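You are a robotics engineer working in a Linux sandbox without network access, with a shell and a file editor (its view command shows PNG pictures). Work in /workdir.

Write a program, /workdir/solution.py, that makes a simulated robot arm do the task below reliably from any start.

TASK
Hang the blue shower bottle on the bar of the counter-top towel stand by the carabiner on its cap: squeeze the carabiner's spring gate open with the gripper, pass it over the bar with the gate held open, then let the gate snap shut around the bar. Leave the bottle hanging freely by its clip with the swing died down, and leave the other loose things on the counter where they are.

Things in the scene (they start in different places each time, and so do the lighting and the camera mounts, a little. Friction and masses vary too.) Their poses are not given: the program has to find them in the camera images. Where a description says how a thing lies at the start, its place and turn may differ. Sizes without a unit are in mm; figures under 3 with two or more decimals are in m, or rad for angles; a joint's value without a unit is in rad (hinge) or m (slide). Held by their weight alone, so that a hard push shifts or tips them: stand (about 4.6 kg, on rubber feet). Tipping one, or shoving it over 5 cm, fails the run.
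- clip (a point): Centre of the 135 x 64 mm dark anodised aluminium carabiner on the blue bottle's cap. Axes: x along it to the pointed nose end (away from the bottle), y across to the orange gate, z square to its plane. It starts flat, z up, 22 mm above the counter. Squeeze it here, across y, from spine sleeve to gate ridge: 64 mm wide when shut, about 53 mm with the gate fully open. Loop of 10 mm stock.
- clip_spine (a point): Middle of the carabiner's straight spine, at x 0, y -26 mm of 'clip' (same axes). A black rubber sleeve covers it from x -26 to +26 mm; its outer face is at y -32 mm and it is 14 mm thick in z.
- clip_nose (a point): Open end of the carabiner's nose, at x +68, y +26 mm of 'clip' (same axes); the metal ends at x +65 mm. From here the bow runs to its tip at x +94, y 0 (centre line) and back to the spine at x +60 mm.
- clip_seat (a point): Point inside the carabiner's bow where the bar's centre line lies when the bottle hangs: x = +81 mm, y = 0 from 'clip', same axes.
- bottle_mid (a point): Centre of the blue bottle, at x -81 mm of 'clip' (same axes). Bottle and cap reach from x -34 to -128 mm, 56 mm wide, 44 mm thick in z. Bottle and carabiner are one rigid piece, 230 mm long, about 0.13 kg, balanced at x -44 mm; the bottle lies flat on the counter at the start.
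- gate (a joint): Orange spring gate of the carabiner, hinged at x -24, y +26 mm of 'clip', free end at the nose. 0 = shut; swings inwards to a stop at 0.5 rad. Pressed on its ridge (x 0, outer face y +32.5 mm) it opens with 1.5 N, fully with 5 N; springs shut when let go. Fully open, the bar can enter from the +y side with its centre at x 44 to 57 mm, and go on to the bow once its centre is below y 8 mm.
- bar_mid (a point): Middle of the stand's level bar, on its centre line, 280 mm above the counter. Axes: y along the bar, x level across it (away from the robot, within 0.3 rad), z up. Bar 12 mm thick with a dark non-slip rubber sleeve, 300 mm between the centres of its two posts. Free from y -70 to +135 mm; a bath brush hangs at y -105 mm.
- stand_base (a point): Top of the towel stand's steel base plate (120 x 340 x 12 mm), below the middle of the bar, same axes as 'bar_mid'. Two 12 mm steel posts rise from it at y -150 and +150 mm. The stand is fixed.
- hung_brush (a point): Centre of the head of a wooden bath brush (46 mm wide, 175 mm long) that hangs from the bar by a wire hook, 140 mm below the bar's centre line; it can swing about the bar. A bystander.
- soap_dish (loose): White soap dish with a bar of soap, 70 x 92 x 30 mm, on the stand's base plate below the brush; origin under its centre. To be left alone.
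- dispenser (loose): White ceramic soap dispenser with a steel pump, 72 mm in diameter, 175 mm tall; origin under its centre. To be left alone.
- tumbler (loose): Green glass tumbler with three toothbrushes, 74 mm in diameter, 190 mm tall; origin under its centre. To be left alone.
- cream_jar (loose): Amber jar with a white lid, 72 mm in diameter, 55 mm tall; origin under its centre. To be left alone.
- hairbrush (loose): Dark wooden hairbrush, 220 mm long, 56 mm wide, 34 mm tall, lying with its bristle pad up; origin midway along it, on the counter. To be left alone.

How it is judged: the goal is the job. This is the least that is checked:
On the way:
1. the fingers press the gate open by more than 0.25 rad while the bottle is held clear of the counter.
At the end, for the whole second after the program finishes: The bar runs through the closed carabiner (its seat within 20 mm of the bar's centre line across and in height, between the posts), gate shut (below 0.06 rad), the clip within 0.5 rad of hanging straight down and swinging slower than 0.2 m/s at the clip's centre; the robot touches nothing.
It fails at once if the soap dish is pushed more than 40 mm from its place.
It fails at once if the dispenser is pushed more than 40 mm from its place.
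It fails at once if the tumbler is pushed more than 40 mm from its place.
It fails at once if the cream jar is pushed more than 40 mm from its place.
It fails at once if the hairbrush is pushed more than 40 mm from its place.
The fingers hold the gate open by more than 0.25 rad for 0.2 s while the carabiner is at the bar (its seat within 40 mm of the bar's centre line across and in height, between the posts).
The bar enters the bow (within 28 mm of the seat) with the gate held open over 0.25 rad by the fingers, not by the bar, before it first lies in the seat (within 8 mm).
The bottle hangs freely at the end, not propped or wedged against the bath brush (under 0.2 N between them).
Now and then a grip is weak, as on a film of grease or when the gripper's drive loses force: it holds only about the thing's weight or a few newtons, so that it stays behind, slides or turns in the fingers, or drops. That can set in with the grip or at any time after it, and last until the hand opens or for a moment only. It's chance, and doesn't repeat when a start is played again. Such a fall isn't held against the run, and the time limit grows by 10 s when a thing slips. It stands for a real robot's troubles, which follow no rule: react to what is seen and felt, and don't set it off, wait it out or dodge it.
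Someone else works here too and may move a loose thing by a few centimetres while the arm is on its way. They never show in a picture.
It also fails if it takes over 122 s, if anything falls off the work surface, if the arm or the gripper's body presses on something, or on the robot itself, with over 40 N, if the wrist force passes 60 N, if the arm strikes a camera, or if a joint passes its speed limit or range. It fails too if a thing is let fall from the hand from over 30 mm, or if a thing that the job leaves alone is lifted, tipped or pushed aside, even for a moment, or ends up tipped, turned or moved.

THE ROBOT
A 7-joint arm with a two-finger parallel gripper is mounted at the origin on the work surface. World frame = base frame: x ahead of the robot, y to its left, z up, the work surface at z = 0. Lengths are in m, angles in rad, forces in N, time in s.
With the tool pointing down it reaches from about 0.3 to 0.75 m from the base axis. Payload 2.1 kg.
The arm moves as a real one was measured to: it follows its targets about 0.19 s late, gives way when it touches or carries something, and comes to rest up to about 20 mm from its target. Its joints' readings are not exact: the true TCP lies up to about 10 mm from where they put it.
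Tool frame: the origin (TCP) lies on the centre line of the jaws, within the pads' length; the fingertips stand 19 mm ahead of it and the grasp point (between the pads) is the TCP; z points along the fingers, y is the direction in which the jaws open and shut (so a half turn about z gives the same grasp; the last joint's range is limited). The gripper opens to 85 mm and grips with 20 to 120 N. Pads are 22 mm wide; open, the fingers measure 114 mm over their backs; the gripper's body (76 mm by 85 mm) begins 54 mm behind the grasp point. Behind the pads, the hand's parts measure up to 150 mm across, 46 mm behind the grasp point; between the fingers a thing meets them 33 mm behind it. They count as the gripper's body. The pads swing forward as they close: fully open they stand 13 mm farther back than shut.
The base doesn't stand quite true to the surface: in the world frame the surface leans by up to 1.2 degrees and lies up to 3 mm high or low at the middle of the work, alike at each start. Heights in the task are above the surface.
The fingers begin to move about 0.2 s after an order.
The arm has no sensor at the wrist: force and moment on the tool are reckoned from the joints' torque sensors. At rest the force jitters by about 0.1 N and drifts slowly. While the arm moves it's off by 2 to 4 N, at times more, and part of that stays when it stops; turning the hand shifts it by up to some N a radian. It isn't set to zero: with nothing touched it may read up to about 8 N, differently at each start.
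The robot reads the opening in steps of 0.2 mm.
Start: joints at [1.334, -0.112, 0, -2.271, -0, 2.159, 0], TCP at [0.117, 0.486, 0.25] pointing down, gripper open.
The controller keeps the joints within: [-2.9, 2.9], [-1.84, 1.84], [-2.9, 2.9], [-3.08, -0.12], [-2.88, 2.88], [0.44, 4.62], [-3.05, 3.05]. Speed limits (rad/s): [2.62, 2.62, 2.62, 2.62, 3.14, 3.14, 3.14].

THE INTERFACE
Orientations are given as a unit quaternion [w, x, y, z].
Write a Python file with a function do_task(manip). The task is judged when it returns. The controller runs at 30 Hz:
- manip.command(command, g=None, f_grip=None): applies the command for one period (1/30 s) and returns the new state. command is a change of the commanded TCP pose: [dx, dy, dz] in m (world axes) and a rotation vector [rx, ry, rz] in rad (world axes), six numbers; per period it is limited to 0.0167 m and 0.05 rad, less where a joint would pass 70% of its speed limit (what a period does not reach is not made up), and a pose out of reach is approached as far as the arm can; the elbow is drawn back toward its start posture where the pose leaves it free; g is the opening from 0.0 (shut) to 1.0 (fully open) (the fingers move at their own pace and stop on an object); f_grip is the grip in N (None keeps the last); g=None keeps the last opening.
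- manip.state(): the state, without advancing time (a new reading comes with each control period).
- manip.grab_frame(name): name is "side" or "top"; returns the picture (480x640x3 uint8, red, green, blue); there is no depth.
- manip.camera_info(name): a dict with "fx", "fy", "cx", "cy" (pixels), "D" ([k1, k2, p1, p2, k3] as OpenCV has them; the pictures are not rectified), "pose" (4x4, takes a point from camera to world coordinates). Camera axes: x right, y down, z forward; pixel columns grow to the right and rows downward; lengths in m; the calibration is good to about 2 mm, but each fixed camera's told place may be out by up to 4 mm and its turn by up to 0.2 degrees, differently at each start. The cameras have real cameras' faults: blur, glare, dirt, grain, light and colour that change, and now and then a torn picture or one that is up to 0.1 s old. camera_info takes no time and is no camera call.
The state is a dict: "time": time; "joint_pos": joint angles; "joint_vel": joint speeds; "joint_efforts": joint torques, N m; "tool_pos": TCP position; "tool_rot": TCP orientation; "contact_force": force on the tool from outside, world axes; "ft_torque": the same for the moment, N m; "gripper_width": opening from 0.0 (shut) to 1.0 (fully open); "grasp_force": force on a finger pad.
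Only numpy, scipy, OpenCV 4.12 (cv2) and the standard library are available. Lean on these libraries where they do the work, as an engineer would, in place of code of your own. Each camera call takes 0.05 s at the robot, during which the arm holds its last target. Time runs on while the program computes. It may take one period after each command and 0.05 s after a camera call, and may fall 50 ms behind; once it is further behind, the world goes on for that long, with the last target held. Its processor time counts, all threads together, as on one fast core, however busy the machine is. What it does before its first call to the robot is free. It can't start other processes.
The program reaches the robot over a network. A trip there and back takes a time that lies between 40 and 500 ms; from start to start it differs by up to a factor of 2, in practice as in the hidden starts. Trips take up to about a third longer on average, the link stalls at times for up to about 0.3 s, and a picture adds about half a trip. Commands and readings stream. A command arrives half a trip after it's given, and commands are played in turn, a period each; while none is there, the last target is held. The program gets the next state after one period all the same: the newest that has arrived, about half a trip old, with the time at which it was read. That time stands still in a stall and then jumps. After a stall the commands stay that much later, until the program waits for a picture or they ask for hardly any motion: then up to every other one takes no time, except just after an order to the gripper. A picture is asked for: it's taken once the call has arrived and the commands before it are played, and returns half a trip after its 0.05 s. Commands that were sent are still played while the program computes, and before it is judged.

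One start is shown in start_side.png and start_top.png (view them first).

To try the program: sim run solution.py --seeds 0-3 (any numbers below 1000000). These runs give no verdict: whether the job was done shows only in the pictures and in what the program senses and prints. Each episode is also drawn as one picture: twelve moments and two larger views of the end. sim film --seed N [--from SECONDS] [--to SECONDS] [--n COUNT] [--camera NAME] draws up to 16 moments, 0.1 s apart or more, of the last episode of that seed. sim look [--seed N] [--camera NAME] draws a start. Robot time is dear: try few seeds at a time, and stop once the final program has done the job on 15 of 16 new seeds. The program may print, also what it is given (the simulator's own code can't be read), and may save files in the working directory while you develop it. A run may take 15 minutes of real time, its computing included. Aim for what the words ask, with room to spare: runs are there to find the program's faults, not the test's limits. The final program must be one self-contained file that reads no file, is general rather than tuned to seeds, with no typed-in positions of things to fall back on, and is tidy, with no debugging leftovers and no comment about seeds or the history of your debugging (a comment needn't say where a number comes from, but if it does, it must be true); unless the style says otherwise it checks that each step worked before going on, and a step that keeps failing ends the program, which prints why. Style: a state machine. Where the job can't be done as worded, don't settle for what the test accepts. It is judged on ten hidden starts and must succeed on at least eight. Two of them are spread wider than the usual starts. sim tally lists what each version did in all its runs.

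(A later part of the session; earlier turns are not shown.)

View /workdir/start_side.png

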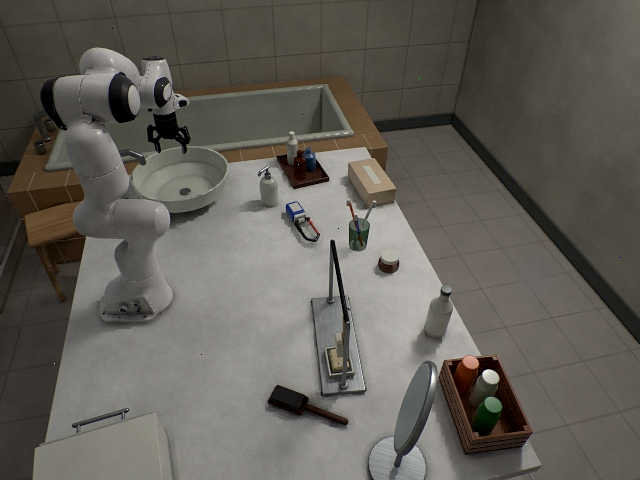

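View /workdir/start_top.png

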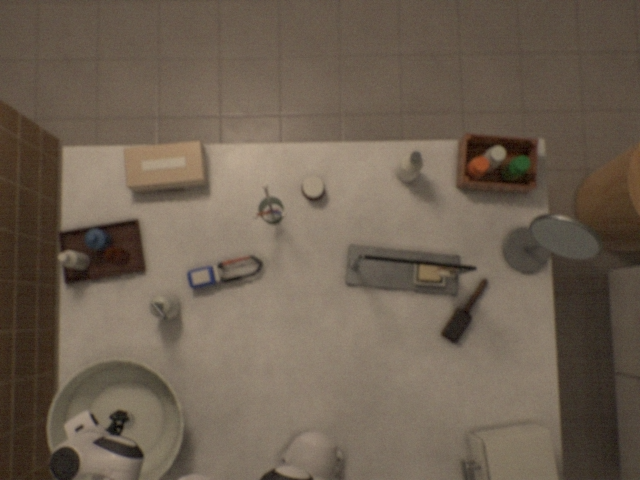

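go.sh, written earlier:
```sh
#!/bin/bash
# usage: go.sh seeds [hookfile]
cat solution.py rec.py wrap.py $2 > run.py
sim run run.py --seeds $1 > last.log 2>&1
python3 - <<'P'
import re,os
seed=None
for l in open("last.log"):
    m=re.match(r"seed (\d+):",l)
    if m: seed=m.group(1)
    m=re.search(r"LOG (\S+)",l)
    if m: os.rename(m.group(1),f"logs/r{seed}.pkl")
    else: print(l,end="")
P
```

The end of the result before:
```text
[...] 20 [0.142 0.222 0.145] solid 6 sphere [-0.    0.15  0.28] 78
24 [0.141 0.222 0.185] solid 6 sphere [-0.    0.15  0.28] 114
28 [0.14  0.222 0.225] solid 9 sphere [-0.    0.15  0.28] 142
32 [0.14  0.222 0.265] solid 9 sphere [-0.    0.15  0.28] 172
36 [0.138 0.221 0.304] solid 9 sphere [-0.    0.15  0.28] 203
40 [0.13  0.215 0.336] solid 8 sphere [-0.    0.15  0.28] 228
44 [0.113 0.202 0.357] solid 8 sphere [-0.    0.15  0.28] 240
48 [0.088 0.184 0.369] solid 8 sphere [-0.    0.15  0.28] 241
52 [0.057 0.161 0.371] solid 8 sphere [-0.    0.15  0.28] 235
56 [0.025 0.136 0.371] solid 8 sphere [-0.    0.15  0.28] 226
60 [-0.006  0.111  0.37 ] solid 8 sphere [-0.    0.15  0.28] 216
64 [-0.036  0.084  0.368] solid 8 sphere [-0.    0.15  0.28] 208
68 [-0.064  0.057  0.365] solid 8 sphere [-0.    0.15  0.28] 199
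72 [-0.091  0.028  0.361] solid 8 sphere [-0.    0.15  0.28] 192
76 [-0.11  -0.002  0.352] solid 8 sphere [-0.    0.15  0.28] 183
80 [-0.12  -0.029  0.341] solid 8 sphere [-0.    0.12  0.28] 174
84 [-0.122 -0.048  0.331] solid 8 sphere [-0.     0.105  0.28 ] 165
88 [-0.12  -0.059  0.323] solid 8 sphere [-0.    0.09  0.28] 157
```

```bash
cd /workdir && python3 - <<'E'
s=open("solution.py").read()
def rep(a,b,n=1):
    global s
    assert s.count(a)==n,(a,s.count(a)); s=s.replace(a,b)
rep('''    def move_fingers(self''','''    def give_way(self):
        """Comes to rest, and stops pressing if something holds the hand back."""
        self.catch_up()
        if norm(self.push) > 2 * self.CONTACT:
            self.glide([self.tool], .1, trim=False)

    def move_fingers(self''')
rep('''                self.arm.catch_up()
                state = recovery[state]''','''                self.arm.give_way()
                state = recovery[state]''')
open("solution.py","w").write(s)
E
./go.sh 26,22; export OMP_NUM_THREADS=1 OPENBLAS_NUM_THREADS=1; python3 a10.py 22,26 approach,carry
```

```text
seed 26: ran (50.21 s, 3.41 s of it while the program computed)
  peaks (forces smoothed over 0.04 s; joint_speed as a share of its limit): {'wrist_N': 9.18, 'joint_speed': 0.47}
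            fit_lying seen 0.91 at [585.9 -76.2  21.4] up 1.00
      1.0 survey    w 85.1 err 2 shift [0. 0. 0.] F 1.4
            plan_grasp room 0.70 (0.3, False) stand [491.1 200.7] 0.22
      7.1 approach  w 85.1 err 8 shift [0. 0. 0.] F 3.7
            fit_lying seen 0.86 at [587.4 -75.4  21.4] up 1.00
      8.3 sight     w 85.1 err 10 shift [-5.6  4.4 -0. ] F 2.0 tilt 0.3 lag 15
     12.3 straddle  w 85.1 err 17 shift [-5.6  4.4 -0. ] F 2.1
     15.0 feel_counter w 85.1 err 11 shift [-5.2  5.8 -1.7] F 9.0
     18.6 grasp     w 50.1 err 3 shift [-5.2  5.8 -1.7] F 5.5
     23.1 carry     w 50.1 err 10 shift [-5.2  5.8 -1.7] F 3.8 (1, -0.02, 0.65, 0.45, 0, False)
            fit_held score [63. 46.]
     24.3 aim       w 50.1 err 7 shift [-8.2 -0.  -2.7] F 1.9 (1, -0.02, 0.65, 0.45, 0, False) grip [ -2.9  -0.1   1.4  32.6  14.7 -14.8]
     28.3 line_up   w 50.1 err 2 shift [-8.2 -0.  -2.7] F 2.1
     32.3 thread    w 50.1 err 6 shift [-8.2 -0.  -2.7] F 2.4 bar [60.4 -0.6]
            fit_held score [51. 38.]
     33.6 confirm   w 50.1 err 3 shift [-7.9 -0.3 -3.2] F 2.3 grip [ -3.2  -0.6   2.   33.8  19.4 -16.7] bar [64.7 -4.4]
     40.1 lower     w 50.1 err 5 shift [-7.9 -0.3 -3.2] F 2.0 bar [70.9  0.3]
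     43.9 release   w 85.1 err 3 shift [-7.9 -0.3 -3.2] F 2.8
    The bottle hangs still on the bar.
     48.6 watch     w 85.1 err 1 shift [-7.9 -0.3 -3.2] F 1.7
seed 22: ran (50.93 s, 3.64 s of it while the program computed)
  peaks (forces smoothed over 0.04 s; joint_speed as a share of its limit): {'wrist_N': 10.03, 'joint_speed': 0.31}
            fit_lying seen 0.87 at [563.6  49.3  20.5] up 1.00
      1.2 survey    w 85.1 err 2 shift [0. 0. 0.] F 3.9
            plan_grasp room 1.07 (0, True) stand [ 458.3 -228.2] 0.19
      6.7 approach  w 85.1 err 3 shift [0. 0. 0.] F 3.2
            fit_lying seen 0.85 at [562.7  52.1  20.5] up 1.00
      8.3 sight     w 85.1 err 8 shift [-4.6  5.1  0. ] F 2.2 tilt 0 lag 17
     12.0 straddle  w 85.1 err 23 shift [-4.6  5.1  0. ] F 2.1
     15.2 feel_counter w 85.1 err 14 shift [-4.  8. -3.] F 10.7
     18.9 grasp     w 49.6 err 4 shift [-4.  8. -3.] F 9.3
     23.4 carry     w 49.6 err 8 shift [-4.  8. -3.] F 5.2 (-1, -0.02, 0.65, 0.3, 0.15, False)
            fit_held score [57. 40.]
     24.9 aim       w 49.6 err 5 shift [-5.9  4.4 -6.3] F 2.4 (-1, -0.02, 0.65, 0.3, 0.15, False) grip [  1.8  -0.7  -0.1 -34.7 -36.2  46. ]
     28.4 line_up   w 49.6 err 1 shift [-5.9  4.4 -6.3] F 2.1
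     32.5 thread    w 49.6 err 5 shift [-5.9  4.4 -6.3] F 2.7 bar [61.   0.1]
            fit_held score [58. 32.]
     33.9 confirm   w 49.6 err 1 shift [-6.   3.6 -3.9] F 2.1 grip [  1.5  -1.1  -1.2 -38.3 -23.9  54.4] bar [65.2 -4. ]
     40.7 lower     w 49.6 err 1 shift [-6.   3.6 -3.9] F 2.2 bar [74.7 -0.7]
     44.6 release   w 85.1 err 2 shift [-6.   3.6 -3.9] F 2.3
    The bottle hangs still on the bar.
     49.3 watch     w 85.1 err 1 shift [-6.   3.6 -3.9] F 2.0
seed 22 drawn, picture: /workdir/pics/film_43_22.png
seed 26 drawn, picture: /workdir/pics/film_43_26.png
2 run
22 approach {'hand': '104@6.6', 'arm': '113@6.7'} push 3.2@5.5 end 1.1 None
22 carry {'loop': '38@23.4', 'body': '47@20.4', 'hand': '87@23.4', 'arm': '68@23.4'} push 5.2@20.0 end 2.4 -1
26 approach {'hand': '47@4.4', 'arm': '89@7.0'} push 3.7@3.0 end 1.6 None
26 carry {'loop': '30@23.1', 'body': '117@21.6', 'hand': '82@21.6', 'arm': '34@19.1'} push 3.8@19.5 end 1.5 1
```

View /workdir/pics/film_43_26.png

View /workdir/pics/film_43_22.png

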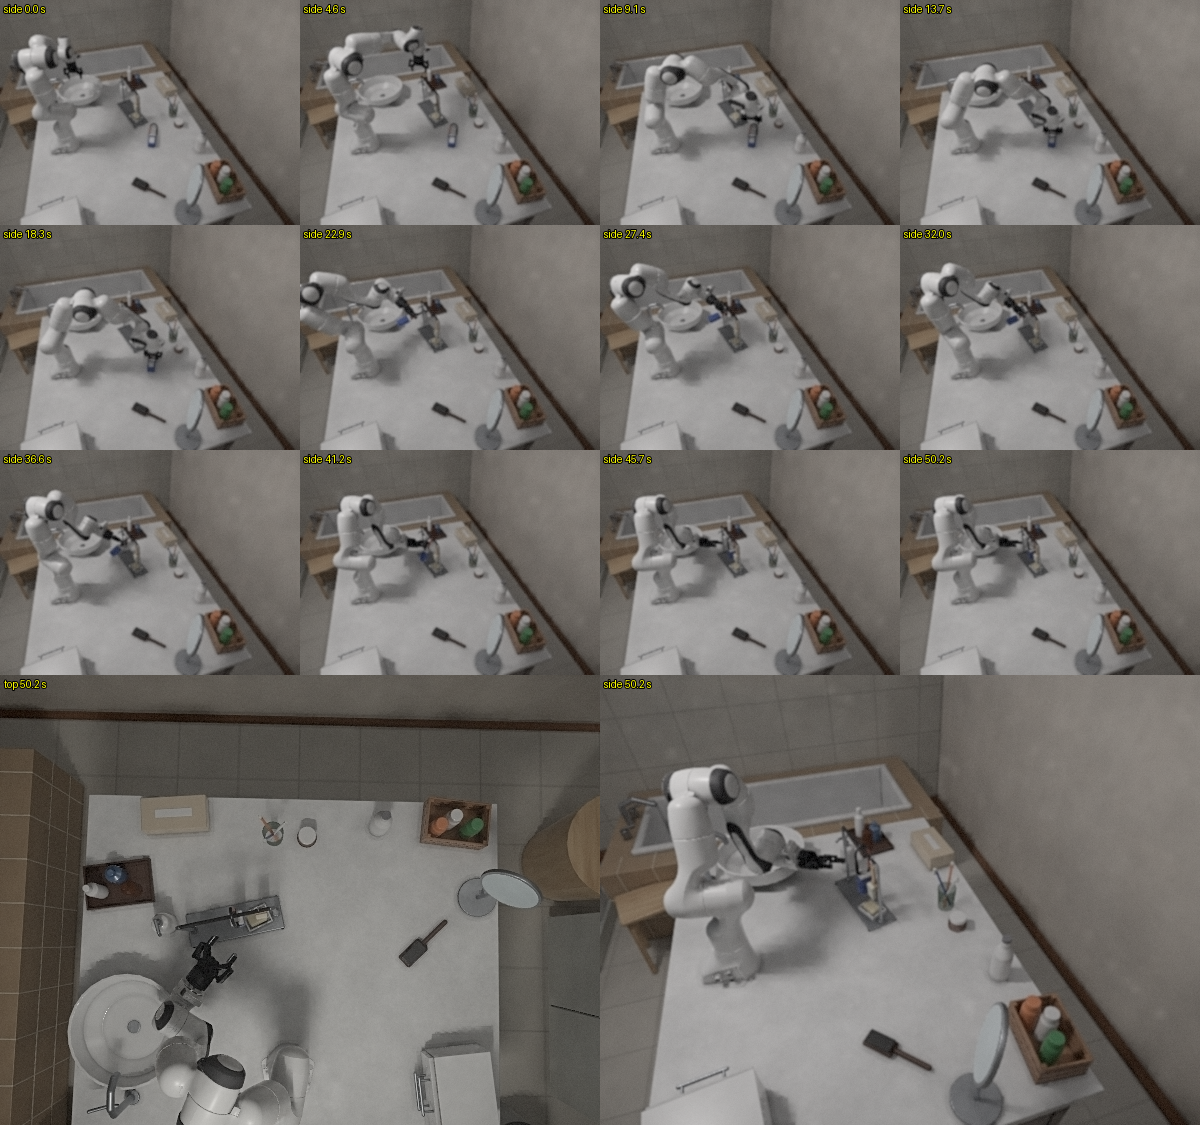

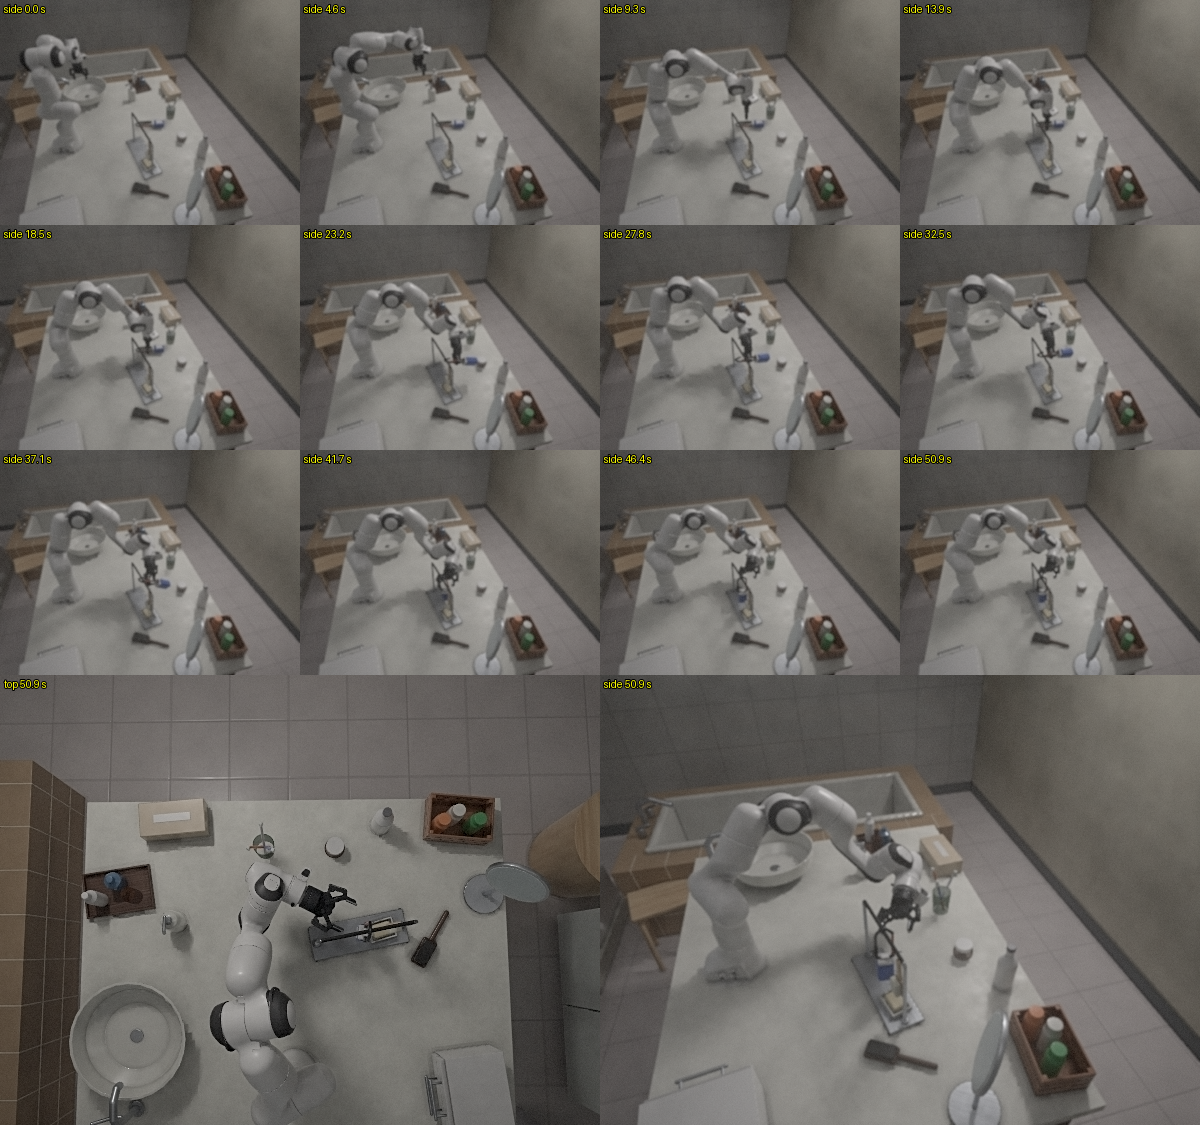

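```bash
cd /workdir && python3 - <<'E'
s=open("solution.py").read()
def rep(a,b,n=1):
    global s
    assert s.count(a)==n,(a,s.count(a)); s=s.replace(a,b)
rep('''    """A step did not work."""

''','''    """A step did not work.  It may name the state that puts it right."""

    def __init__(self, reason, remedy=None):
        super().__init__(reason)
        self.remedy = remedy

''')
rep("state = recovery[state]","state = trouble.remedy or recovery[state]")
rep("self.grasp: self.rise, self.rise: self.search,","self.grasp: self.rise, self.lift: self.put_down, self.rise: self.search,")
rep("HOVER = .11\n","HOVER, LIFT = .11, .07\n")
rep('''        self.hanging = plan_hanging(self.stand, self.obstacles, self.grip, self.face_down)[0]
        return self.carry

    # States: hanging it

    def carry(self):
''','''        return self.lift

    def lift(self):
        """Lifts the clip a little and looks whether the bottle comes along."""
        self.arm.zero_force()
        self.arm.glide([raised(self.arm.goal, LIFT)], .08, trim=False, check=self.check_grip)
        self.arm.catch_up()
        grip = self.see_grip(correct_hand=False)
        self.check_grip()
        if grip is not None and self.has_slipped(grip):
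            raise Trouble("the bottle droops in the fingers")
        return self.carry

    # States: hanging it

    def carry(self):
        self.hanging = plan_hanging(self.stand, self.obstacles, self.grip, self.face_down)[0]
''')
a=s.index("    def see_grip"); b=s.index("    def has_slipped")
s=s[:a]+'''    def see_grip(self, correct_hand=True):
        """Looks at the bottle in the hand and returns the grip, or None if it is not seen."""
        views, arm = self.look(), self.arm
        shift, grip, scores = fit_held(views, arm.tool, arm.width, self.grip,
                                       self.stand_parts() + arm.link_parts()[:-2])
        if scores.mean() < .22:
            return None
        if correct_hand:
            arm.add_shift(shift)
        return grip

'''+s[b:]
rep('''            print("The bottle sits badly in the fingers; taking it anew.")
            return self.put_down
''','''            raise Trouble("the bottle sits badly in the fingers", self.put_down)
''')
rep('''self.see_grip(droop_only=True)
        if self.hand_empty():
            return self.check_hold
''','''self.see_grip(correct_hand=False)
        if self.hand_empty():
            return self.rise if near else self.check_hold
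''')
open("solution.py","w").write(s)
w=open("wrap.py").read()
w=w.replace("survey approach sight","survey lift approach sight").replace('''f"score {(r[2]*100).round()}"''','''f"score {(r[2]*100).round()} grip {pose_error(inv(nominal_grip(j.tilt,j.turned,j.face_down))@r[1],np.eye(4))*1e3} shift {r[0]*1e3}"''').replace('''            if name in("aim","confirm"): x+=''','''            if 0: x+=''').replace('if name in("carry","aim"): x+=','if name in("carry",): x+=')
open("wrap.py","w").write(w)
E
python3 mkhook.py '[((598,132),"lift",0.3,61.5,0),((556,-155),"nothing",0,61,0),((402,-195),"lift",0.9,85,0.6)]' > hook.py; ./go.sh 0,1,3 hook.py
```

```text
seed 0: ran (80.69 s, 4.92 s of it while the program computed)
  peaks (forces smoothed over 0.04 s; joint_speed as a share of its limit): {'wrist_N': 10.62, 'joint_speed': 0.38}
            fit_lying seen 0.91 at [ 566.3 -204.3   23. ] up 1.00
      1.4 survey    w 85.1 err 2 shift [0. 0. 0.] F 3.1
            plan_grasp room 1.09 (0, False) stand [598.4 131.8] -0.19
      7.7 approach  w 85.1 err 6 shift [0. 0. 0.] F 6.0
            fit_lying seen 0.85 at [ 566.1 -204.    23.1] up 1.00
      9.3 sight     w 85.1 err 10 shift [0.7 6.  0. ] F 5.2 tilt 0 lag 19
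     13.5 straddle  w 85.1 err 25 shift [0.7 6.  0. ] F 2.4
     16.6 feel_counter w 85.1 err 14 shift [ 1.4  8.5 -3.2] F 11.3
     20.5 grasp     w 49.9 err 4 shift [ 1.4  8.5 -3.2] F 9.9
       HOOK loosen ('lift', 0.3, 61.5, 0) 20.7833
     21.5 lift      w 59.2 err 52 shift [ 1.4  8.5 -3.2] F 2.4
    21.5 s, lift: the fingers are 59 mm apart, not holding the gate open
            fit_held score [66.  2.] grip [  -1.4   -0.9   -3.7   16.6 -544.9   -0.7] shift [0.6 1.1 1. ]
     28.4 put_down  w 61.5 err 16 shift [ 1.4  8.5 -3.2] F 3.2
     31.8 rise      w 85.1 err 5 shift [ 1.4  8.5 -3.2] F 2.6
            fit_lying seen 0.85 at [ 558.  -202.5   23.2] up 1.00
     33.3 sight     w 85.1 err 4 shift [ 1.4  8.8 -3.2] F 1.0 tilt 0 lag 19
     37.5 straddle  w 85.1 err 24 shift [ 1.4  8.8 -3.2] F 3.2
     39.8 grasp     w 51.5 err 2 shift [ 1.4  8.8 -3.2] F 7.4
            fit_held score [65.  6.] grip [  1.9  -0.1  -0.2  23.4 -32.5   1.3] shift [ 0.6  2.5 -2.5]
     43.2 lift      w 51.3 err 11 shift [ 1.4  8.8 -3.2] F 8.1
     47.7 carry     w 51.3 err 6 shift [ 1.4  8.8 -3.2] F 3.7 (1, -0.02, 0.65, 0.3, 0, False)
            fit_held score [66. 37.] grip [  1.4  -0.8   0.2   4.8 -12.6  22.5] shift [-2.4 -2.6 -0.7]
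     49.4 aim       w 51.3 err 6 shift [-1.   6.2 -3.9] F 3.4
     54.6 line_up   w 51.3 err 3 shift [-1.   6.2 -3.9] F 2.1
     58.8 thread    w 51.3 err 7 shift [-1.   6.2 -3.9] F 2.1 bar [59.6  2.2]
            fit_held score [70. 33.] grip [ 1.6 -1.5  0.9 15.6 -3.1 14.5] shift [ 0.1 -0.7 -1. ]
     60.4 confirm   w 51.3 err 4 shift [-0.9  5.4 -4.9] F 2.0 bar [62.8 -3.3]
     67.9 lower     w 51.3 err 2 shift [-0.9  5.4 -4.9] F 3.7 bar [75.  -2.9]
     72.1 release   w 85.1 err 2 shift [-0.9  5.4 -4.9] F 4.0
    The bottle hangs still on the bar.
     78.9 watch     w 85.1 err 2 shift [-0.9  5.4 -4.9] F 2.2
seed 1: ran (69.76 s, 5.69 s of it while the program computed)
  peaks (forces smoothed over 0.04 s; joint_speed as a share of its limit): {'wrist_N': 9.12, 'joint_speed': 0.31}
            fit_lying seen 0.88 at [605.  282.5  17.5] up 1.00
      1.0 survey    w 85.1 err 2 shift [0. 0. 0.] F 2.4
            plan_grasp room 1.07 (0, True) stand [ 402.  -195.3] 0.36
      6.7 approach  w 85.1 err 7 shift [0. 0. 0.] F 3.6
            fit_lying seen 0.88 at [607.  285.5  17.4] up 1.00
      7.9 sight     w 85.1 err 9 shift [-8.4 13.2 -0. ] F 2.5 tilt 0 lag 15
     11.3 straddle  w 85.1 err 23 shift [-8.4 13.2 -0. ] F 2.0
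     14.4 feel_counter w 85.1 err 14 shift [-7.2 18.5 -4.5] F 9.9
     18.0 grasp     w 49.8 err 3 shift [-7.2 18.5 -4.5] F 3.5
       HOOK loosen ('lift', 0.9, 85, 0.6) 18.9
       HOOK restore
            fit_held score [23.  1.] grip [ 23.2  -0.2 -19.4   1.6 -97.7  54.9] shift [ 1.3 -3.8  2. ]
     21.0 lift      w 0.0 err 2 shift [-7.2 18.5 -4.5] F 4.5
    21.0 s, lift: the fingers are 0 mm apart, not holding the gate open
     23.1 put_down  w 0.0 err 1 shift [-7.2 18.5 -4.5] F 2.0
     25.9 rise      w 85.1 err 3 shift [-7.2 18.5 -4.5] F 2.3
            fit_lying seen 0.88 at [587.  294.7  17.7] up 1.00
     27.1 sight     w 85.1 err 4 shift [-6.7 18.1 -4.5] F 1.8 tilt 0 lag 15
     31.1 straddle  w 85.1 err 21 shift [-6.7 18.1 -4.5] F 2.2
     34.4 grasp     w 48.6 err 4 shift [-6.7 18.1 -4.5] F 2.8
            fit_held score [66. 12.] grip [ -0.2   0.   -2.6 -26.  -85.6  83.4] shift [-0.5 -9.1  8.4]
     37.4 lift      w 48.6 err 14 shift [-6.7 18.1 -4.5] F 5.9
     42.6 carry     w 48.6 err 13 shift [-6.7 18.1 -4.5] F 4.1 (-1, -0.02, 0.65, 0.3, 0.15, False)
            fit_held score [59. 40.] grip [ -1.9  -1.   -2.3 -40.8 -44.6  78.2] shift [-0.1 -5.3 -1.8]
     43.9 aim       w 48.6 err 10 shift [-6.8 12.8 -6.3] F 2.5
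     49.3 line_up   w 48.6 err 2 shift [-6.8 12.8 -6.3] F 2.7
     53.4 thread    w 48.6 err 6 shift [-6.8 12.8 -6.3] F 2.8 bar [60.9  1.8]
            fit_held score [55. 36.] grip [ -2.4  -1.1  -1.5 -40.9 -40.3  86.8] shift [-0.1 -0.6 -0.3]
     54.6 confirm   w 48.6 err 1 shift [-6.9 12.2 -6.6] F 3.0 bar [65.5 -0.9]
     61.2 lower     w 48.6 err 2 shift [-6.9 12.2 -6.6] F 4.6 bar [74.8 -0.1]
     64.9 release   w 85.1 err 2 shift [-6.9 12.2 -6.6] F 2.8
    The bottle hangs still on the bar.
     68.1 watch     w 85.1 err 1 shift [-6.9 12.2 -6.6] F 1.5
seed 3: ran (62.73 s, 4.26 s of it while the program computed)
  peaks (forces smoothed over 0.04 s; joint_speed as a share of its limit): {'wrist_N': 14.51, 'joint_speed': 0.26}; upsets: ['bottle was moved 25 mm at 6.3 s']
            fit_lying seen 0.79 at [457.2 188.2  20.8] up 1.00
      1.5 survey    w 85.1 err 2 shift [0. 0. 0.] F 1.7
            plan_grasp room 1.09 (0, False) stand [ 556.1 -155. ] 0.15
      7.3 approach  w 85.1 err 6 shift [0. 0. 0.] F 3.7
            fit_lying seen 0.59 at [445.1 210.7  20.8] up 1.00
      9.1 sight     w 85.1 err 6 shift [-4.3 -4.1 -0.1] F 2.3 tilt 0 lag 20
     13.0 straddle  w 85.1 err 28 shift [-4.3 -4.1 -0.1] F 2.1
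     16.5 feel_counter w 85.1 err 14 shift [-3.9 -0.6 -3.2] F 15.6
     20.4 grasp     w 49.6 err 2 shift [-3.9 -0.6 -3.2] F 12.2
            fit_held score [47. 15.] grip [ -1.6  -0.7   3.4 -35.8  -2.5   3.7] shift [-0.4 -3.3  2.8]
     24.1 lift      w 49.6 err 2 shift [-3.9 -0.6 -3.2] F 3.1
     28.9 carry     w 49.6 err 7 shift [-3.9 -0.6 -3.2] F 2.6 (1, -0.02, 0.65, 0.15, 0, False)
            fit_held score [57. 41.] grip [-1.1 -1.9  0.6 84.6 -8.4  2.4] shift [ 1.3  1.5 -0.2]
     30.7 aim       w 49.6 err 5 shift [-2.6  0.9 -3.4] F 1.4
     36.0 line_up   w 49.6 err 3 shift [-2.6  0.9 -3.4] F 2.5
     40.3 thread    w 49.6 err 5 shift [-2.6  0.9 -3.4] F 2.8 bar [62.2 -5.5]
            fit_held score [57. 34.] grip [-2.  -2.3 -0.3 76.6 -3.4  0.9] shift [-0.1 -0.1  0.6]
     42.0 confirm   w 49.6 err 0 shift [-2.7  0.8 -2.8] F 1.1 bar [66.6 -0.4]
     49.4 lower     w 49.6 err 1 shift [-2.7  0.8 -2.8] F 1.8 bar [75.9 -0.5]
     53.5 release   w 85.1 err 6 shift [-2.7  0.8 -2.8] F 2.7
    The bottle hangs still on the bar.
     61.0 watch     w 85.1 err 6 shift [-2.7  0.8 -2.8] F 1.0
seed 0 drawn, picture: /workdir/pics/film_46_0.png
seed 1 drawn, picture: /workdir/pics/film_46_1.png
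seed 3 drawn, picture: /workdir/pics/film_46_3.png
3 run
```

```bash
cd /workdir && python3 - <<'E'
s=open("solution.py").read()
def rep(a,b,n=1):
    global s
    assert s.count(a)==n,(a,s.count(a)); s=s.replace(a,b)
a=s.index("    def has_slipped"); b=s.index("    # States: finding and taking")
s=s[:a]+'''    def slip(self, grip):
        """How far the clip has slid between the pads, and how far it has turned."""
        moved = np.abs(pose_error(inv(nominal_grip(self.tilt, self.turned, self.face_down)) @ grip, np.eye(4)))
        return max(moved[0], moved[2]), moved[4]

    def has_slipped(self, grip):
        slide, angle = self.slip(grip)
        return slide > .016 or angle > .25

'''+s[b:]
rep("if grip is not None and self.has_slipped(grip):","if grip is not None and self.slip(grip)[1] > .3:")
open("solution.py","w").write(s)
E
cat > hook_side.py <<'E'

def HOOK(j,m):
    import types
    lift=j.lift; st=dict(done=False)
    orig=Job.carry
    def carry(self):
        if st["done"]: return orig(self)
        st["done"]=True; arm=self.arm; best=None
        for sg in (1,-1):
            T=nudged(arm.goal,np.r_[0,0,0,sg*1.3*self.clip[:3,0]]); r=self.obstacles.room_at([T],OPEN)[0][0]
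            if best is None or r>best[0]: best=r,T
        print("   HOOK roll",best[0]); start=arm.goal
        arm.glide([raised(start,.03),best[1]],.1,.6,trim=False); arm.catch_up(); arm.move_fingers(1.0)
        arm.glide([backed_off(arm.goal,.06),raised(backed_off(arm.goal,.06),.15)],.1,trim=False)
        return self.park
    carry.__name__="carry"; Job.carry=carry
E
./go.sh 0 hook_side.py
```

```text
seed 0: ran (91.65 s, 6.46 s of it while the program computed)
  peaks (forces smoothed over 0.04 s; joint_speed as a share of its limit): {'wrist_N': 9.88, 'joint_speed': 0.44}
            fit_lying seen 0.91 at [ 566.3 -204.3   23. ] up 1.00
      1.4 survey    w 85.1 err 2 shift [0. 0. 0.] F 3.1
            plan_grasp room 1.09 (0, False) stand [598.4 131.8] -0.19
      7.7 approach  w 85.1 err 6 shift [0. 0. 0.] F 6.0
            fit_lying seen 0.85 at [ 566.1 -204.    23.1] up 1.00
      9.2 sight     w 85.1 err 10 shift [0.8 6.1 0. ] F 5.3 tilt 0 lag 19
     13.4 straddle  w 85.1 err 25 shift [0.8 6.1 0. ] F 2.6
     16.5 feel_counter w 85.1 err 14 shift [ 1.5  8.6 -3.3] F 10.5
     20.4 grasp     w 49.9 err 4 shift [ 1.5  8.6 -3.3] F 9.4
            fit_held score [63.  5.] grip [-2.6  0.1 -0.8 28.6 -1.7 -7.3] shift [ 0.7  3.4 -2.5]
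     23.9 lift      w 49.9 err 4 shift [ 1.5  8.6 -3.3] F 2.4
       HOOK roll -1.2441838250798745
     37.6 park      w 85.1 err 13 shift [ 1.5  8.6 -3.3] F 6.4
            fit_lying seen 0.87 at [ 580.9 -173.1   22.2] up 1.00
     39.3 search    w 85.1 err 14 shift [ 1.5  8.6 -3.3] F 4.2
            plan_grasp room 1.21 (0.15, False) stand [598.4 131.8] -0.19
     45.9 approach  w 85.1 err 14 shift [ 1.5  8.6 -3.3] F 7.7
            fit_lying seen 0.84 at [ 581.  -173.    22.2] up 1.00
     47.6 sight     w 85.1 err 15 shift [-1.1  5.3 -3.3] F 5.8 tilt 0.15 lag 19
     51.7 straddle  w 85.1 err 27 shift [-1.1  5.3 -3.3] F 1.9
     53.7 grasp     w 49.9 err 4 shift [-1.1  5.3 -3.3] F 6.3
            fit_held score [68.  7.] grip [  0.1  -0.4  -1.2  11.2 -23.2 -15.7] shift [0.  2.8 0.7]
     57.1 lift      w 49.9 err 16 shift [-1.1  5.3 -3.3] F 5.1
     61.4 carry     w 49.9 err 8 shift [-1.1  5.3 -3.3] F 4.9 (1, -0.02, 0.65, 0.45, 0, False)
            fit_held score [64. 37.] grip [ -2.7   0.4  -1.6 -21.9 -12.9  -5.5] shift [-0.7 -0.3  0.8]
     63.0 aim       w 49.9 err 8 shift [-1.7  5.  -2.5] F 4.9
     68.8 line_up   w 49.9 err 2 shift [-1.7  5.  -2.5] F 3.0
     73.0 thread    w 49.9 err 7 shift [-1.7  5.  -2.5] F 2.7 bar [59.8  2.5]
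            fit_held score [68. 31.] grip [ -2.5   0.4  -0.6 -22.7  -2.2  -2.1] shift [ 0.3 -1.3 -1.3]
     74.7 confirm   w 49.9 err 3 shift [-1.4  3.7 -3.7] F 2.3 bar [63.2 -4.2]
     81.7 lower     w 49.9 err 3 shift [-1.4  3.7 -3.7] F 3.2 bar [73.6 -2.5]
     85.8 release   w 85.1 err 4 shift [-1.4  3.7 -3.7] F 4.2
    The bottle hangs still on the bar.
     90.0 watch     w 85.1 err 1 shift [-1.4  3.7 -3.7] F 0.6
seed 0 drawn, picture: /workdir/pics/film_47_0.png
1 run
```

```bash
cd /workdir && sed -i 's/sg\*1.3\*/sg*1.6*/; s/arm.glide(\[raised(start,.03),best\[1\]\]/arm.glide([raised(start,.06),raised(best[1],.06),raised(best[1],.012)]/' hook_side.py && cat >> hook_side.py <<'E'
    osearch=Job.search; cnt=[0]
    def search(self):
        r=osearch(self); cnt[0]+=1
        return None if cnt[0]==1 and abs(self.clip[2,2])>.7 else r
    search.__name__="search"; Job.search=search
E
./go.sh 0,3 hook_side.py | grep -v "survey\|straddle\|feel"
```

```text
seed 0: stopped at 27.88 s: the arm or the gripper's body pressed on something with over 40 N (arm wrist2 on stand_c2) (27.88 s, 1.54 s of it while the program computed)
  peaks (forces smoothed over 0.04 s; joint_speed as a share of its limit): {'wrist_N': 9.67, 'joint_speed': 0.27}
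            fit_lying seen 0.91 at [ 566.3 -204.3   23. ] up 1.00
            plan_grasp room 1.09 (0, False) stand [598.4 131.8] -0.19
      7.6 approach  w 85.1 err 6 shift [0. 0. 0.] F 6.2
            fit_lying seen 0.85 at [ 566.1 -204.    23.1] up 1.00
      9.2 sight     w 85.1 err 10 shift [0.7 6.1 0. ] F 5.5 tilt 0 lag 19
     20.3 grasp     w 49.9 err 3 shift [ 1.4  8.6 -3.3] F 9.3
            fit_held score [63.  5.] grip [-2.9 -0.4 -0.2 28.2 -2.7 -8.2] shift [ 1.3  4.6 -4.1]
     23.9 lift      w 49.9 err 4 shift [ 1.4  8.6 -3.3] F 2.5
       HOOK roll -1.9685164865884008
seed 3: ran (43.78 s, 2.79 s of it while the program computed)
  peaks (forces smoothed over 0.04 s; joint_speed as a share of its limit): {'wrist_N': 14.47, 'joint_speed': 0.7}; upsets: ['bottle was moved 25 mm at 6.3 s']
            fit_lying seen 0.79 at [457.2 188.2  20.8] up 1.00
            plan_grasp room 1.09 (0, False) stand [ 556.1 -155. ] 0.15
      7.3 approach  w 85.1 err 6 shift [0. 0. 0.] F 3.9
            fit_lying seen 0.59 at [445.1 210.4  20.8] up 1.00
      9.1 sight     w 85.1 err 6 shift [-4.3 -4.2 -0. ] F 2.0 tilt 0 lag 20
     20.4 grasp     w 49.4 err 2 shift [-3.9 -0.7 -3.2] F 11.9
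            fit_held score [47. 16.] grip [ -2.1  -0.8   3.5 -31.2  -0.4   7.1] shift [-0.5 -3.4  3. ]
     24.0 lift      w 49.4 err 2 shift [-3.9 -0.7 -3.2] F 2.9
       HOOK roll -2.5827001202836755
     39.4 park      w 85.1 err 98 shift [-3.9 -0.7 -3.2] F 3.6
            fit_lying seen 0.63 at [428.4 154.4  22.5] up 1.00
     41.1 search    w 85.1 err 97 shift [-3.9 -0.7 -3.2] F 1.8
seed 0 drawn, picture: /workdir/pics/film_49_0.png
seed 3 drawn, picture: /workdir/pics/film_49_3.png
2 run
```

```bash
cd /workdir && python3 - <<'E'
s=open("solution.py").read()
def rep(a,b,n=1):
    global s
    assert s.count(a)==n,(a,s.count(a)); s=s.replace(a,b)
rep('''    def give_way(self):''','''    def arrive(self):
        """Checks that a long move has ended near its goal: the controller drops what it cannot follow."""
        self.catch_up()
        for _ in range(RATE):
            if norm(pose_error(self.goal, self.tool) * [1, 1, 1, .2, .2, .2]) < .04:
                return
            self.step(self.goal)
        self.sent, self.goal, self.bias = self.reading, self.tool, np.zeros(6)
        raise Trouble("the hand did not get where it was sent")

    def give_way(self):''')
rep('''        self.arm.glide(path, .3, 1.1, False, check or (lambda: self.check_force(22)))
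        self.arm.catch_up()''','''        self.arm.glide(path, .28, .9, False, check or (lambda: self.check_force(22)))
        self.arm.arrive()''')
open("solution.py","w").write(s)
E
python3 mkhook.py '[((566,200),"line_up",2.0,85,0.6),((463,-169),"line_up",1.0,85,0.6),((556,-155),"carry",2.2,85,0.6)]' > hook.py; ./go.sh 2,3,6 hook.py | grep -v "survey\|straddle\|feel\|fit_held"
```

```text
seed 2: ran (58.83 s, 8.36 s of it while the program computed)
  peaks (forces smoothed over 0.04 s; joint_speed as a share of its limit): {'wrist_N': 13.49, 'joint_speed': 0.21}; upsets: ['bottle was moved 19 mm at 6.9 s']
            fit_lying seen 0.86 at [ 622.2 -149.7   21.5] up 1.00
            plan_grasp room 0.93 (0, False) stand [566.3 199.8] -0.14
      7.5 approach  w 85.1 err 6 shift [0. 0. 0.] F 2.8
            fit_lying seen 0.81 at [ 639.1 -157.5   21.3] up 1.00
      8.8 sight     w 85.1 err 10 shift [ 2.8  4.9 -0. ] F 1.2 tilt 0 lag 16
     20.0 grasp     w 49.4 err 2 shift [ 3.7  7.4 -3.3] F 8.4
     23.1 lift      w 49.4 err 1 shift [ 3.7  7.4 -3.3] F 2.5
     27.8 carry     w 49.4 err 8 shift [ 3.7  7.4 -3.3] F 3.9 (1, -0.02, 0.65, 0.3, 0, False)
     29.2 aim       w 49.4 err 7 shift [-0.5  5.6 -5.4] F 3.1
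       HOOK loosen ('line_up', 2.0, 85, 0.6) 31.9833
       HOOK restore
     32.8 line_up   w 58.9 err 4 shift [-0.5  5.6 -5.4] F 2.7
    32.8 s, line_up: the fingers are 59 mm apart, not holding the gate open
     36.6 back_out  w 0.0 err 6 shift [-0.5  5.6 -5.4] F 2.4
    The bottle has slipped out of the fingers.
     38.4 check_hold w 85.1 err 3 shift [-0.5  5.6 -5.4] F 2.0
            fit_lying seen 0.85 at [170.  166.5  24.7] up 1.00
     39.8 search    w 85.1 err 3 shift [-0.5  5.6 -5.4] F 1.7
            plan_grasp room -0.06 (0.3, False) stand [566.3 199.8] -0.14
     39.8 approach  w 85.1 err 3 shift [-0.5  5.6 -5.4]
    39.8 s, approach: there is no room to take the bottle and hang it
     45.4 park      w 85.1 err 3 shift [-0.5  5.6 -5.4] F 2.3
            fit_lying seen 0.84 at [170.2 166.4  24.8] up 1.00
     46.8 search    w 85.1 err 3 shift [-0.5  5.6 -5.4] F 1.7
            plan_grasp room -0.07 (0.3, False) stand [566.3 199.8] -0.14
     46.8 approach  w 85.1 err 3 shift [-0.5  5.6 -5.4]
    46.8 s, approach: there is no room to take the bottle and hang it
     50.1 park      w 85.1 err 4 shift [-0.5  5.6 -5.4] F 0.8
            fit_lying seen 0.84 at [170.2 166.5  24.6] up 1.00
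     51.4 search    w 85.1 err 5 shift [-0.5  5.6 -5.4] F 0.7
            plan_grasp room -0.07 (0.3, False) stand [566.3 199.8] -0.14
     51.4 approach  w 85.1 err 5 shift [-0.5  5.6 -5.4]
    51.4 s, approach: there is no room to take the bottle and hang it
     54.6 park      w 85.1 err 5 shift [-0.5  5.6 -5.4] F 0.5
            fit_lying seen 0.84 at [170.2 166.4  24.7] up 1.00
     55.9 search    w 85.1 err 5 shift [-0.5  5.6 -5.4] F 0.3
            plan_grasp room -0.08 (0.3, False) stand [566.3 199.8] -0.14
     55.9 approach  w 85.1 err 5 shift [-0.5  5.6 -5.4]
    55.9 s, approach: there is no room to take the bottle and hang it
    Giving up: approach keeps failing.
seed 3: ran (60.74 s, 8.84 s of it while the program computed)
  peaks (forces smoothed over 0.04 s; joint_speed as a share of its limit): {'wrist_N': 13.42, 'joint_speed': 0.24}; upsets: ['bottle was moved 25 mm at 7.0 s']
            fit_lying seen 0.79 at [457.2 188.2  20.8] up 1.00
            plan_grasp room 1.09 (0, False) stand [ 556.1 -155. ] 0.15
      8.0 approach  w 85.1 err 6 shift [0. 0. 0.] F 3.4
            fit_lying seen 0.59 at [445.1 210.5  20.8] up 1.00
      9.8 sight     w 85.1 err 6 shift [-4.4 -4.4 -0. ] F 1.8 tilt 0 lag 21
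     21.0 grasp     w 49.6 err 3 shift [-4.  -0.9 -3.2] F 12.5
     24.6 lift      w 49.6 err 2 shift [-4.  -0.9 -3.2] F 3.2
       HOOK loosen ('carry', 2.2, 85, 0.6) 27.4667
       HOOK restore
     28.3 carry     w 60.3 err 129 shift [-4.  -0.9 -3.2] F 3.2 (1, -0.02, 0.65, 0.15, 0, False)
    28.3 s, carry: the fingers are 60 mm apart, not holding the gate open
     29.1 check_hold w 51.3 err 3 shift [-4.  -0.9 -3.2]
     29.2 carry     w 34.6 err 5 shift [-4.  -0.9 -3.2] F 1.1 (1, -0.02, 0.65, 0.15, 0, False)
    29.2 s, carry: the fingers are 35 mm apart, not holding the gate open
    The bottle has slipped out of the fingers.
     31.7 check_hold w 85.1 err 4 shift [-4.  -0.9 -3.2] F 1.5
            fit_lying seen 0.19 at [622.  549.3  27.1] up 0.09
     33.5 search    w 85.1 err 4 shift [-4.  -0.9 -3.2] F 1.3
    33.5 s, search: the bottle is not seen lying on the counter
     39.8 park      w 85.1 err 7 shift [-4.  -0.9 -3.2] F 2.9
            fit_lying seen 0.82 at [165.   46.5  28.9] up -1.00
     41.6 search    w 85.1 err 9 shift [-4.  -0.9 -3.2] F 2.8
            plan_grasp room -0.88 (0.3, True) stand [ 556.1 -155. ] 0.15
     41.6 approach  w 85.1 err 9 shift [-4.  -0.9 -3.2]
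    41.6 s, approach: there is no room to take the bottle and hang it
     45.1 park      w 85.1 err 9 shift [-4.  -0.9 -3.2] F 1.1
            fit_lying seen 0.82 at [165.   46.5  28.9] up -1.00
     46.9 search    w 85.1 err 9 shift [-4.  -0.9 -3.2] F 0.9
            plan_grasp room -0.87 (0.3, True) stand [ 556.1 -155. ] 0.15
     46.9 approach  w 85.1 err 9 shift [-4.  -0.9 -3.2]
    46.9 s, approach: there is no room to take the bottle and hang it
     50.4 park      w 85.1 err 9 shift [-4.  -0.9 -3.2] F 0.6
            fit_lying seen 0.83 at [165.   46.5  29. ] up -1.00
     52.1 search    w 85.1 err 9 shift [-4.  -0.9 -3.2] F 0.6
            plan_grasp room -0.87 (0.3, True) stand [ 556.1 -155. ] 0.15
     52.1 approach  w 85.1 err 9 shift [-4.  -0.9 -3.2]
    52.1 s, approach: there is no room to take the bottle and hang it
     55.9 park      w 85.1 err 9 shift [-4.  -0.9 -3.2] F 0.3
            fit_lying seen 0.82 at [165.   46.6  29. ] up -1.00
     57.6 search    w 85.1 err 9 shift [-4.  -0.9 -3.2] F 0.3
            plan_grasp room -0.87 (0.3, True) stand [ 556.1 -155. ] 0.15
     57.6 approach  w 85.1 err 9 shift [-4.  -0.9 -3.2]
    57.6 s, approach: there is no room to take the bottle and hang it
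    Giving up: approach keeps failing.
seed 6: stopped at 122.01 s: out of time (122.01 s, 10.07 s of it while the program computed)
  peaks (forces smoothed over 0.04 s; joint_speed as a share of its limit): {'wrist_N': 15.11, 'joint_speed': 0.3}
            fit_lying seen 0.87 at [582.  230.9  18.4] up 1.00
            plan_grasp room 0.77 (0, False) stand [ 463.2 -169. ] 0.07
      7.6 approach  w 85.1 err 6 shift [0. 0. 0.] F 3.7
            fit_lying seen 0.79 at [582.3 231.7  18.4] up 1.00
      9.4 sight     w 85.1 err 8 shift [-6.4 -2.8 -0. ] F 2.8 tilt 0 lag 22
     21.6 grasp     w 49.9 err 3 shift [-5.4  1.9 -4.2] F 13.4
     25.4 lift      w 49.9 err 2 shift [-5.4  1.9 -4.2] F 4.8
     30.5 carry     w 49.9 err 8 shift [-5.4  1.9 -4.2] F 4.7 (1, -0.02, 0.5, 0.3, 0, False)
     32.2 aim       w 49.9 err 6 shift [-3.7 -0.7 -1.1] F 4.1
       HOOK loosen ('line_up', 1.0, 85, 0.6) 33.925
       HOOK restore
     34.8 line_up   w 57.0 err 38 shift [-3.7 -0.7 -1.1] F 2.5
    34.8 s, line_up: the fingers are 57 mm apart, not holding the gate open
     38.8 back_out  w 0.0 err 6 shift [-3.7 -0.7 -1.1] F 2.4
    The bottle has slipped out of the fingers.
     40.6 check_hold w 85.1 err 5 shift [-3.7 -0.7 -1.1] F 1.6
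            fit_lying seen 0.77 at [ 238.3 -304.1   39.9] up 0.02
     42.5 search    w 85.1 err 5 shift [-3.7 -0.7 -1.1] F 1.6
            plan_grasp room 0.89 (0, True) stand [ 463.2 -169. ] 0.07
            plan_grasp room 0.77 (0, False) stand [ 463.2 -169. ] 0.07
     53.3 tip_over  w -0.0 err 65 shift [-3.7 -0.7 -1.1] F 4.2
     60.3 park      w 0.0 err 7 shift [-3.7 -0.7 -1.1] F 5.8
            fit_lying seen 0.75 at [ 230.4 -272.8   40.7] up 0.01
     62.2 search    w 85.1 err 6 shift [-3.7 -0.7 -1.1] F 5.8
            plan_grasp room 0.89 (0, True) stand [ 463.2 -169. ] 0.07
            plan_grasp room 0.54 (0.15, False) stand [ 463.2 -169. ] 0.07
     74.2 tip_over  w -0.0 err 58 shift [-3.7 -0.7 -1.1] F 5.5
     81.3 park      w 0.0 err 6 shift [-3.7 -0.7 -1.1] F 5.7
            fit_lying seen 0.74 at [ 237.9 -303.3   40.6] up 0.01
     83.2 search    w 85.1 err 5 shift [-3.7 -0.7 -1.1] F 5.7
            plan_grasp room 0.89 (0, True) stand [ 463.2 -169. ] 0.07
            plan_grasp room 0.77 (0, False) stand [ 463.2 -169. ] 0.07
     95.5 tip_over  w -0.0 err 64 shift [-3.7 -0.7 -1.1] F 5.3
    102.6 park      w 0.0 err 10 shift [-3.7 -0.7 -1.1] F 6.2
            fit_lying seen 0.76 at [ 230.7 -272.3   41.1] up 0.01
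    104.5 search    w 85.1 err 6 shift [-3.7 -0.7 -1.1] F 6.0
            plan_grasp room 0.89 (0, True) stand [ 463.2 -169. ] 0.07
            plan_grasp room 0.54 (0.15, False) stand [ 463.2 -169. ] 0.07
    116.8 tip_over  w -0.0 err 58 shift [-3.7 -0.7 -1.1] F 4.8
    121.7 park      w 0.0 err 182 shift [-3.7 -0.7 -1.1] F 3.4
seed 2 drawn, picture: /workdir/pics/film_52_2.png
seed 3 drawn, picture: /workdir/pics/film_52_3.png
seed 6 drawn, picture: /workdir/pics/film_52_6.png
3 run
```

```bash
cd /workdir && sim tally | tail -45; sim film --seed 6 --from 34 --to 36 --n 12 --camera side
```

View /workdir/pics/film_52_6.png

```text
versions 1-1: 2 runs
version 2, probe.py: 16 runs, on seeds 2-17; peak wrist force 0 N, highest fall 0 mm, largest shift of a thing to be left alone 0 mm
version 3, e1.py: 1 runs, on seeds 3; peak wrist force 2 N, highest fall 0 mm, largest shift of a thing to be left alone 0 mm
version 4, run.py: 2 runs, on seeds 1,3; peak wrist force 14 N, highest fall 3 mm, largest shift of a thing to be left alone 0 mm
version 5, run.py: 4 runs, on seeds 0,2,11,15; peak wrist force 17 N, highest fall 3 mm, largest shift of a thing to be left alone 0 mm
version 6, run.py: 4 runs, on seeds 0,2,11,15; peak wrist force 18 N, highest fall 188 mm, largest shift of a thing to be left alone 0 mm
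version 7, run.py: 4 runs, on seeds 2-3,5-6; peak wrist force 16 N, highest fall 206 mm, largest shift of a thing to be left alone 0 mm
version 8, run.py: 8 runs, on seeds 20-27; peak wrist force 22 N, highest fall 82 mm, largest shift of a thing to be left alone 36 mm
version 9, run.py: 2 runs, on seeds 22,26; peak wrist force 10 N, highest fall 2 mm, largest shift of a thing to be left alone 0 mm
version 10, run.py: 3 runs, on seeds 0-1,3; peak wrist force 14 N, highest fall 34 mm, largest shift of a thing to be left alone 0 mm
version 11, run.py: 1 runs, on seeds 0; peak wrist force 10 N, highest fall 17 mm, largest shift of a thing to be left alone 0 mm
version 12, run.py: 2 runs, on seeds 0,3; peak wrist force 14 N, highest fall 51 mm, largest shift of a thing to be left alone 0 mm
version 13, run.py: 3 runs, on seeds 2-3,6; peak wrist force 15 N, highest fall 190 mm, largest shift of a thing to be left alone 22 mm
The program as it stands hasn't run.
picture: /workdir/pics/part_4_6.png
```

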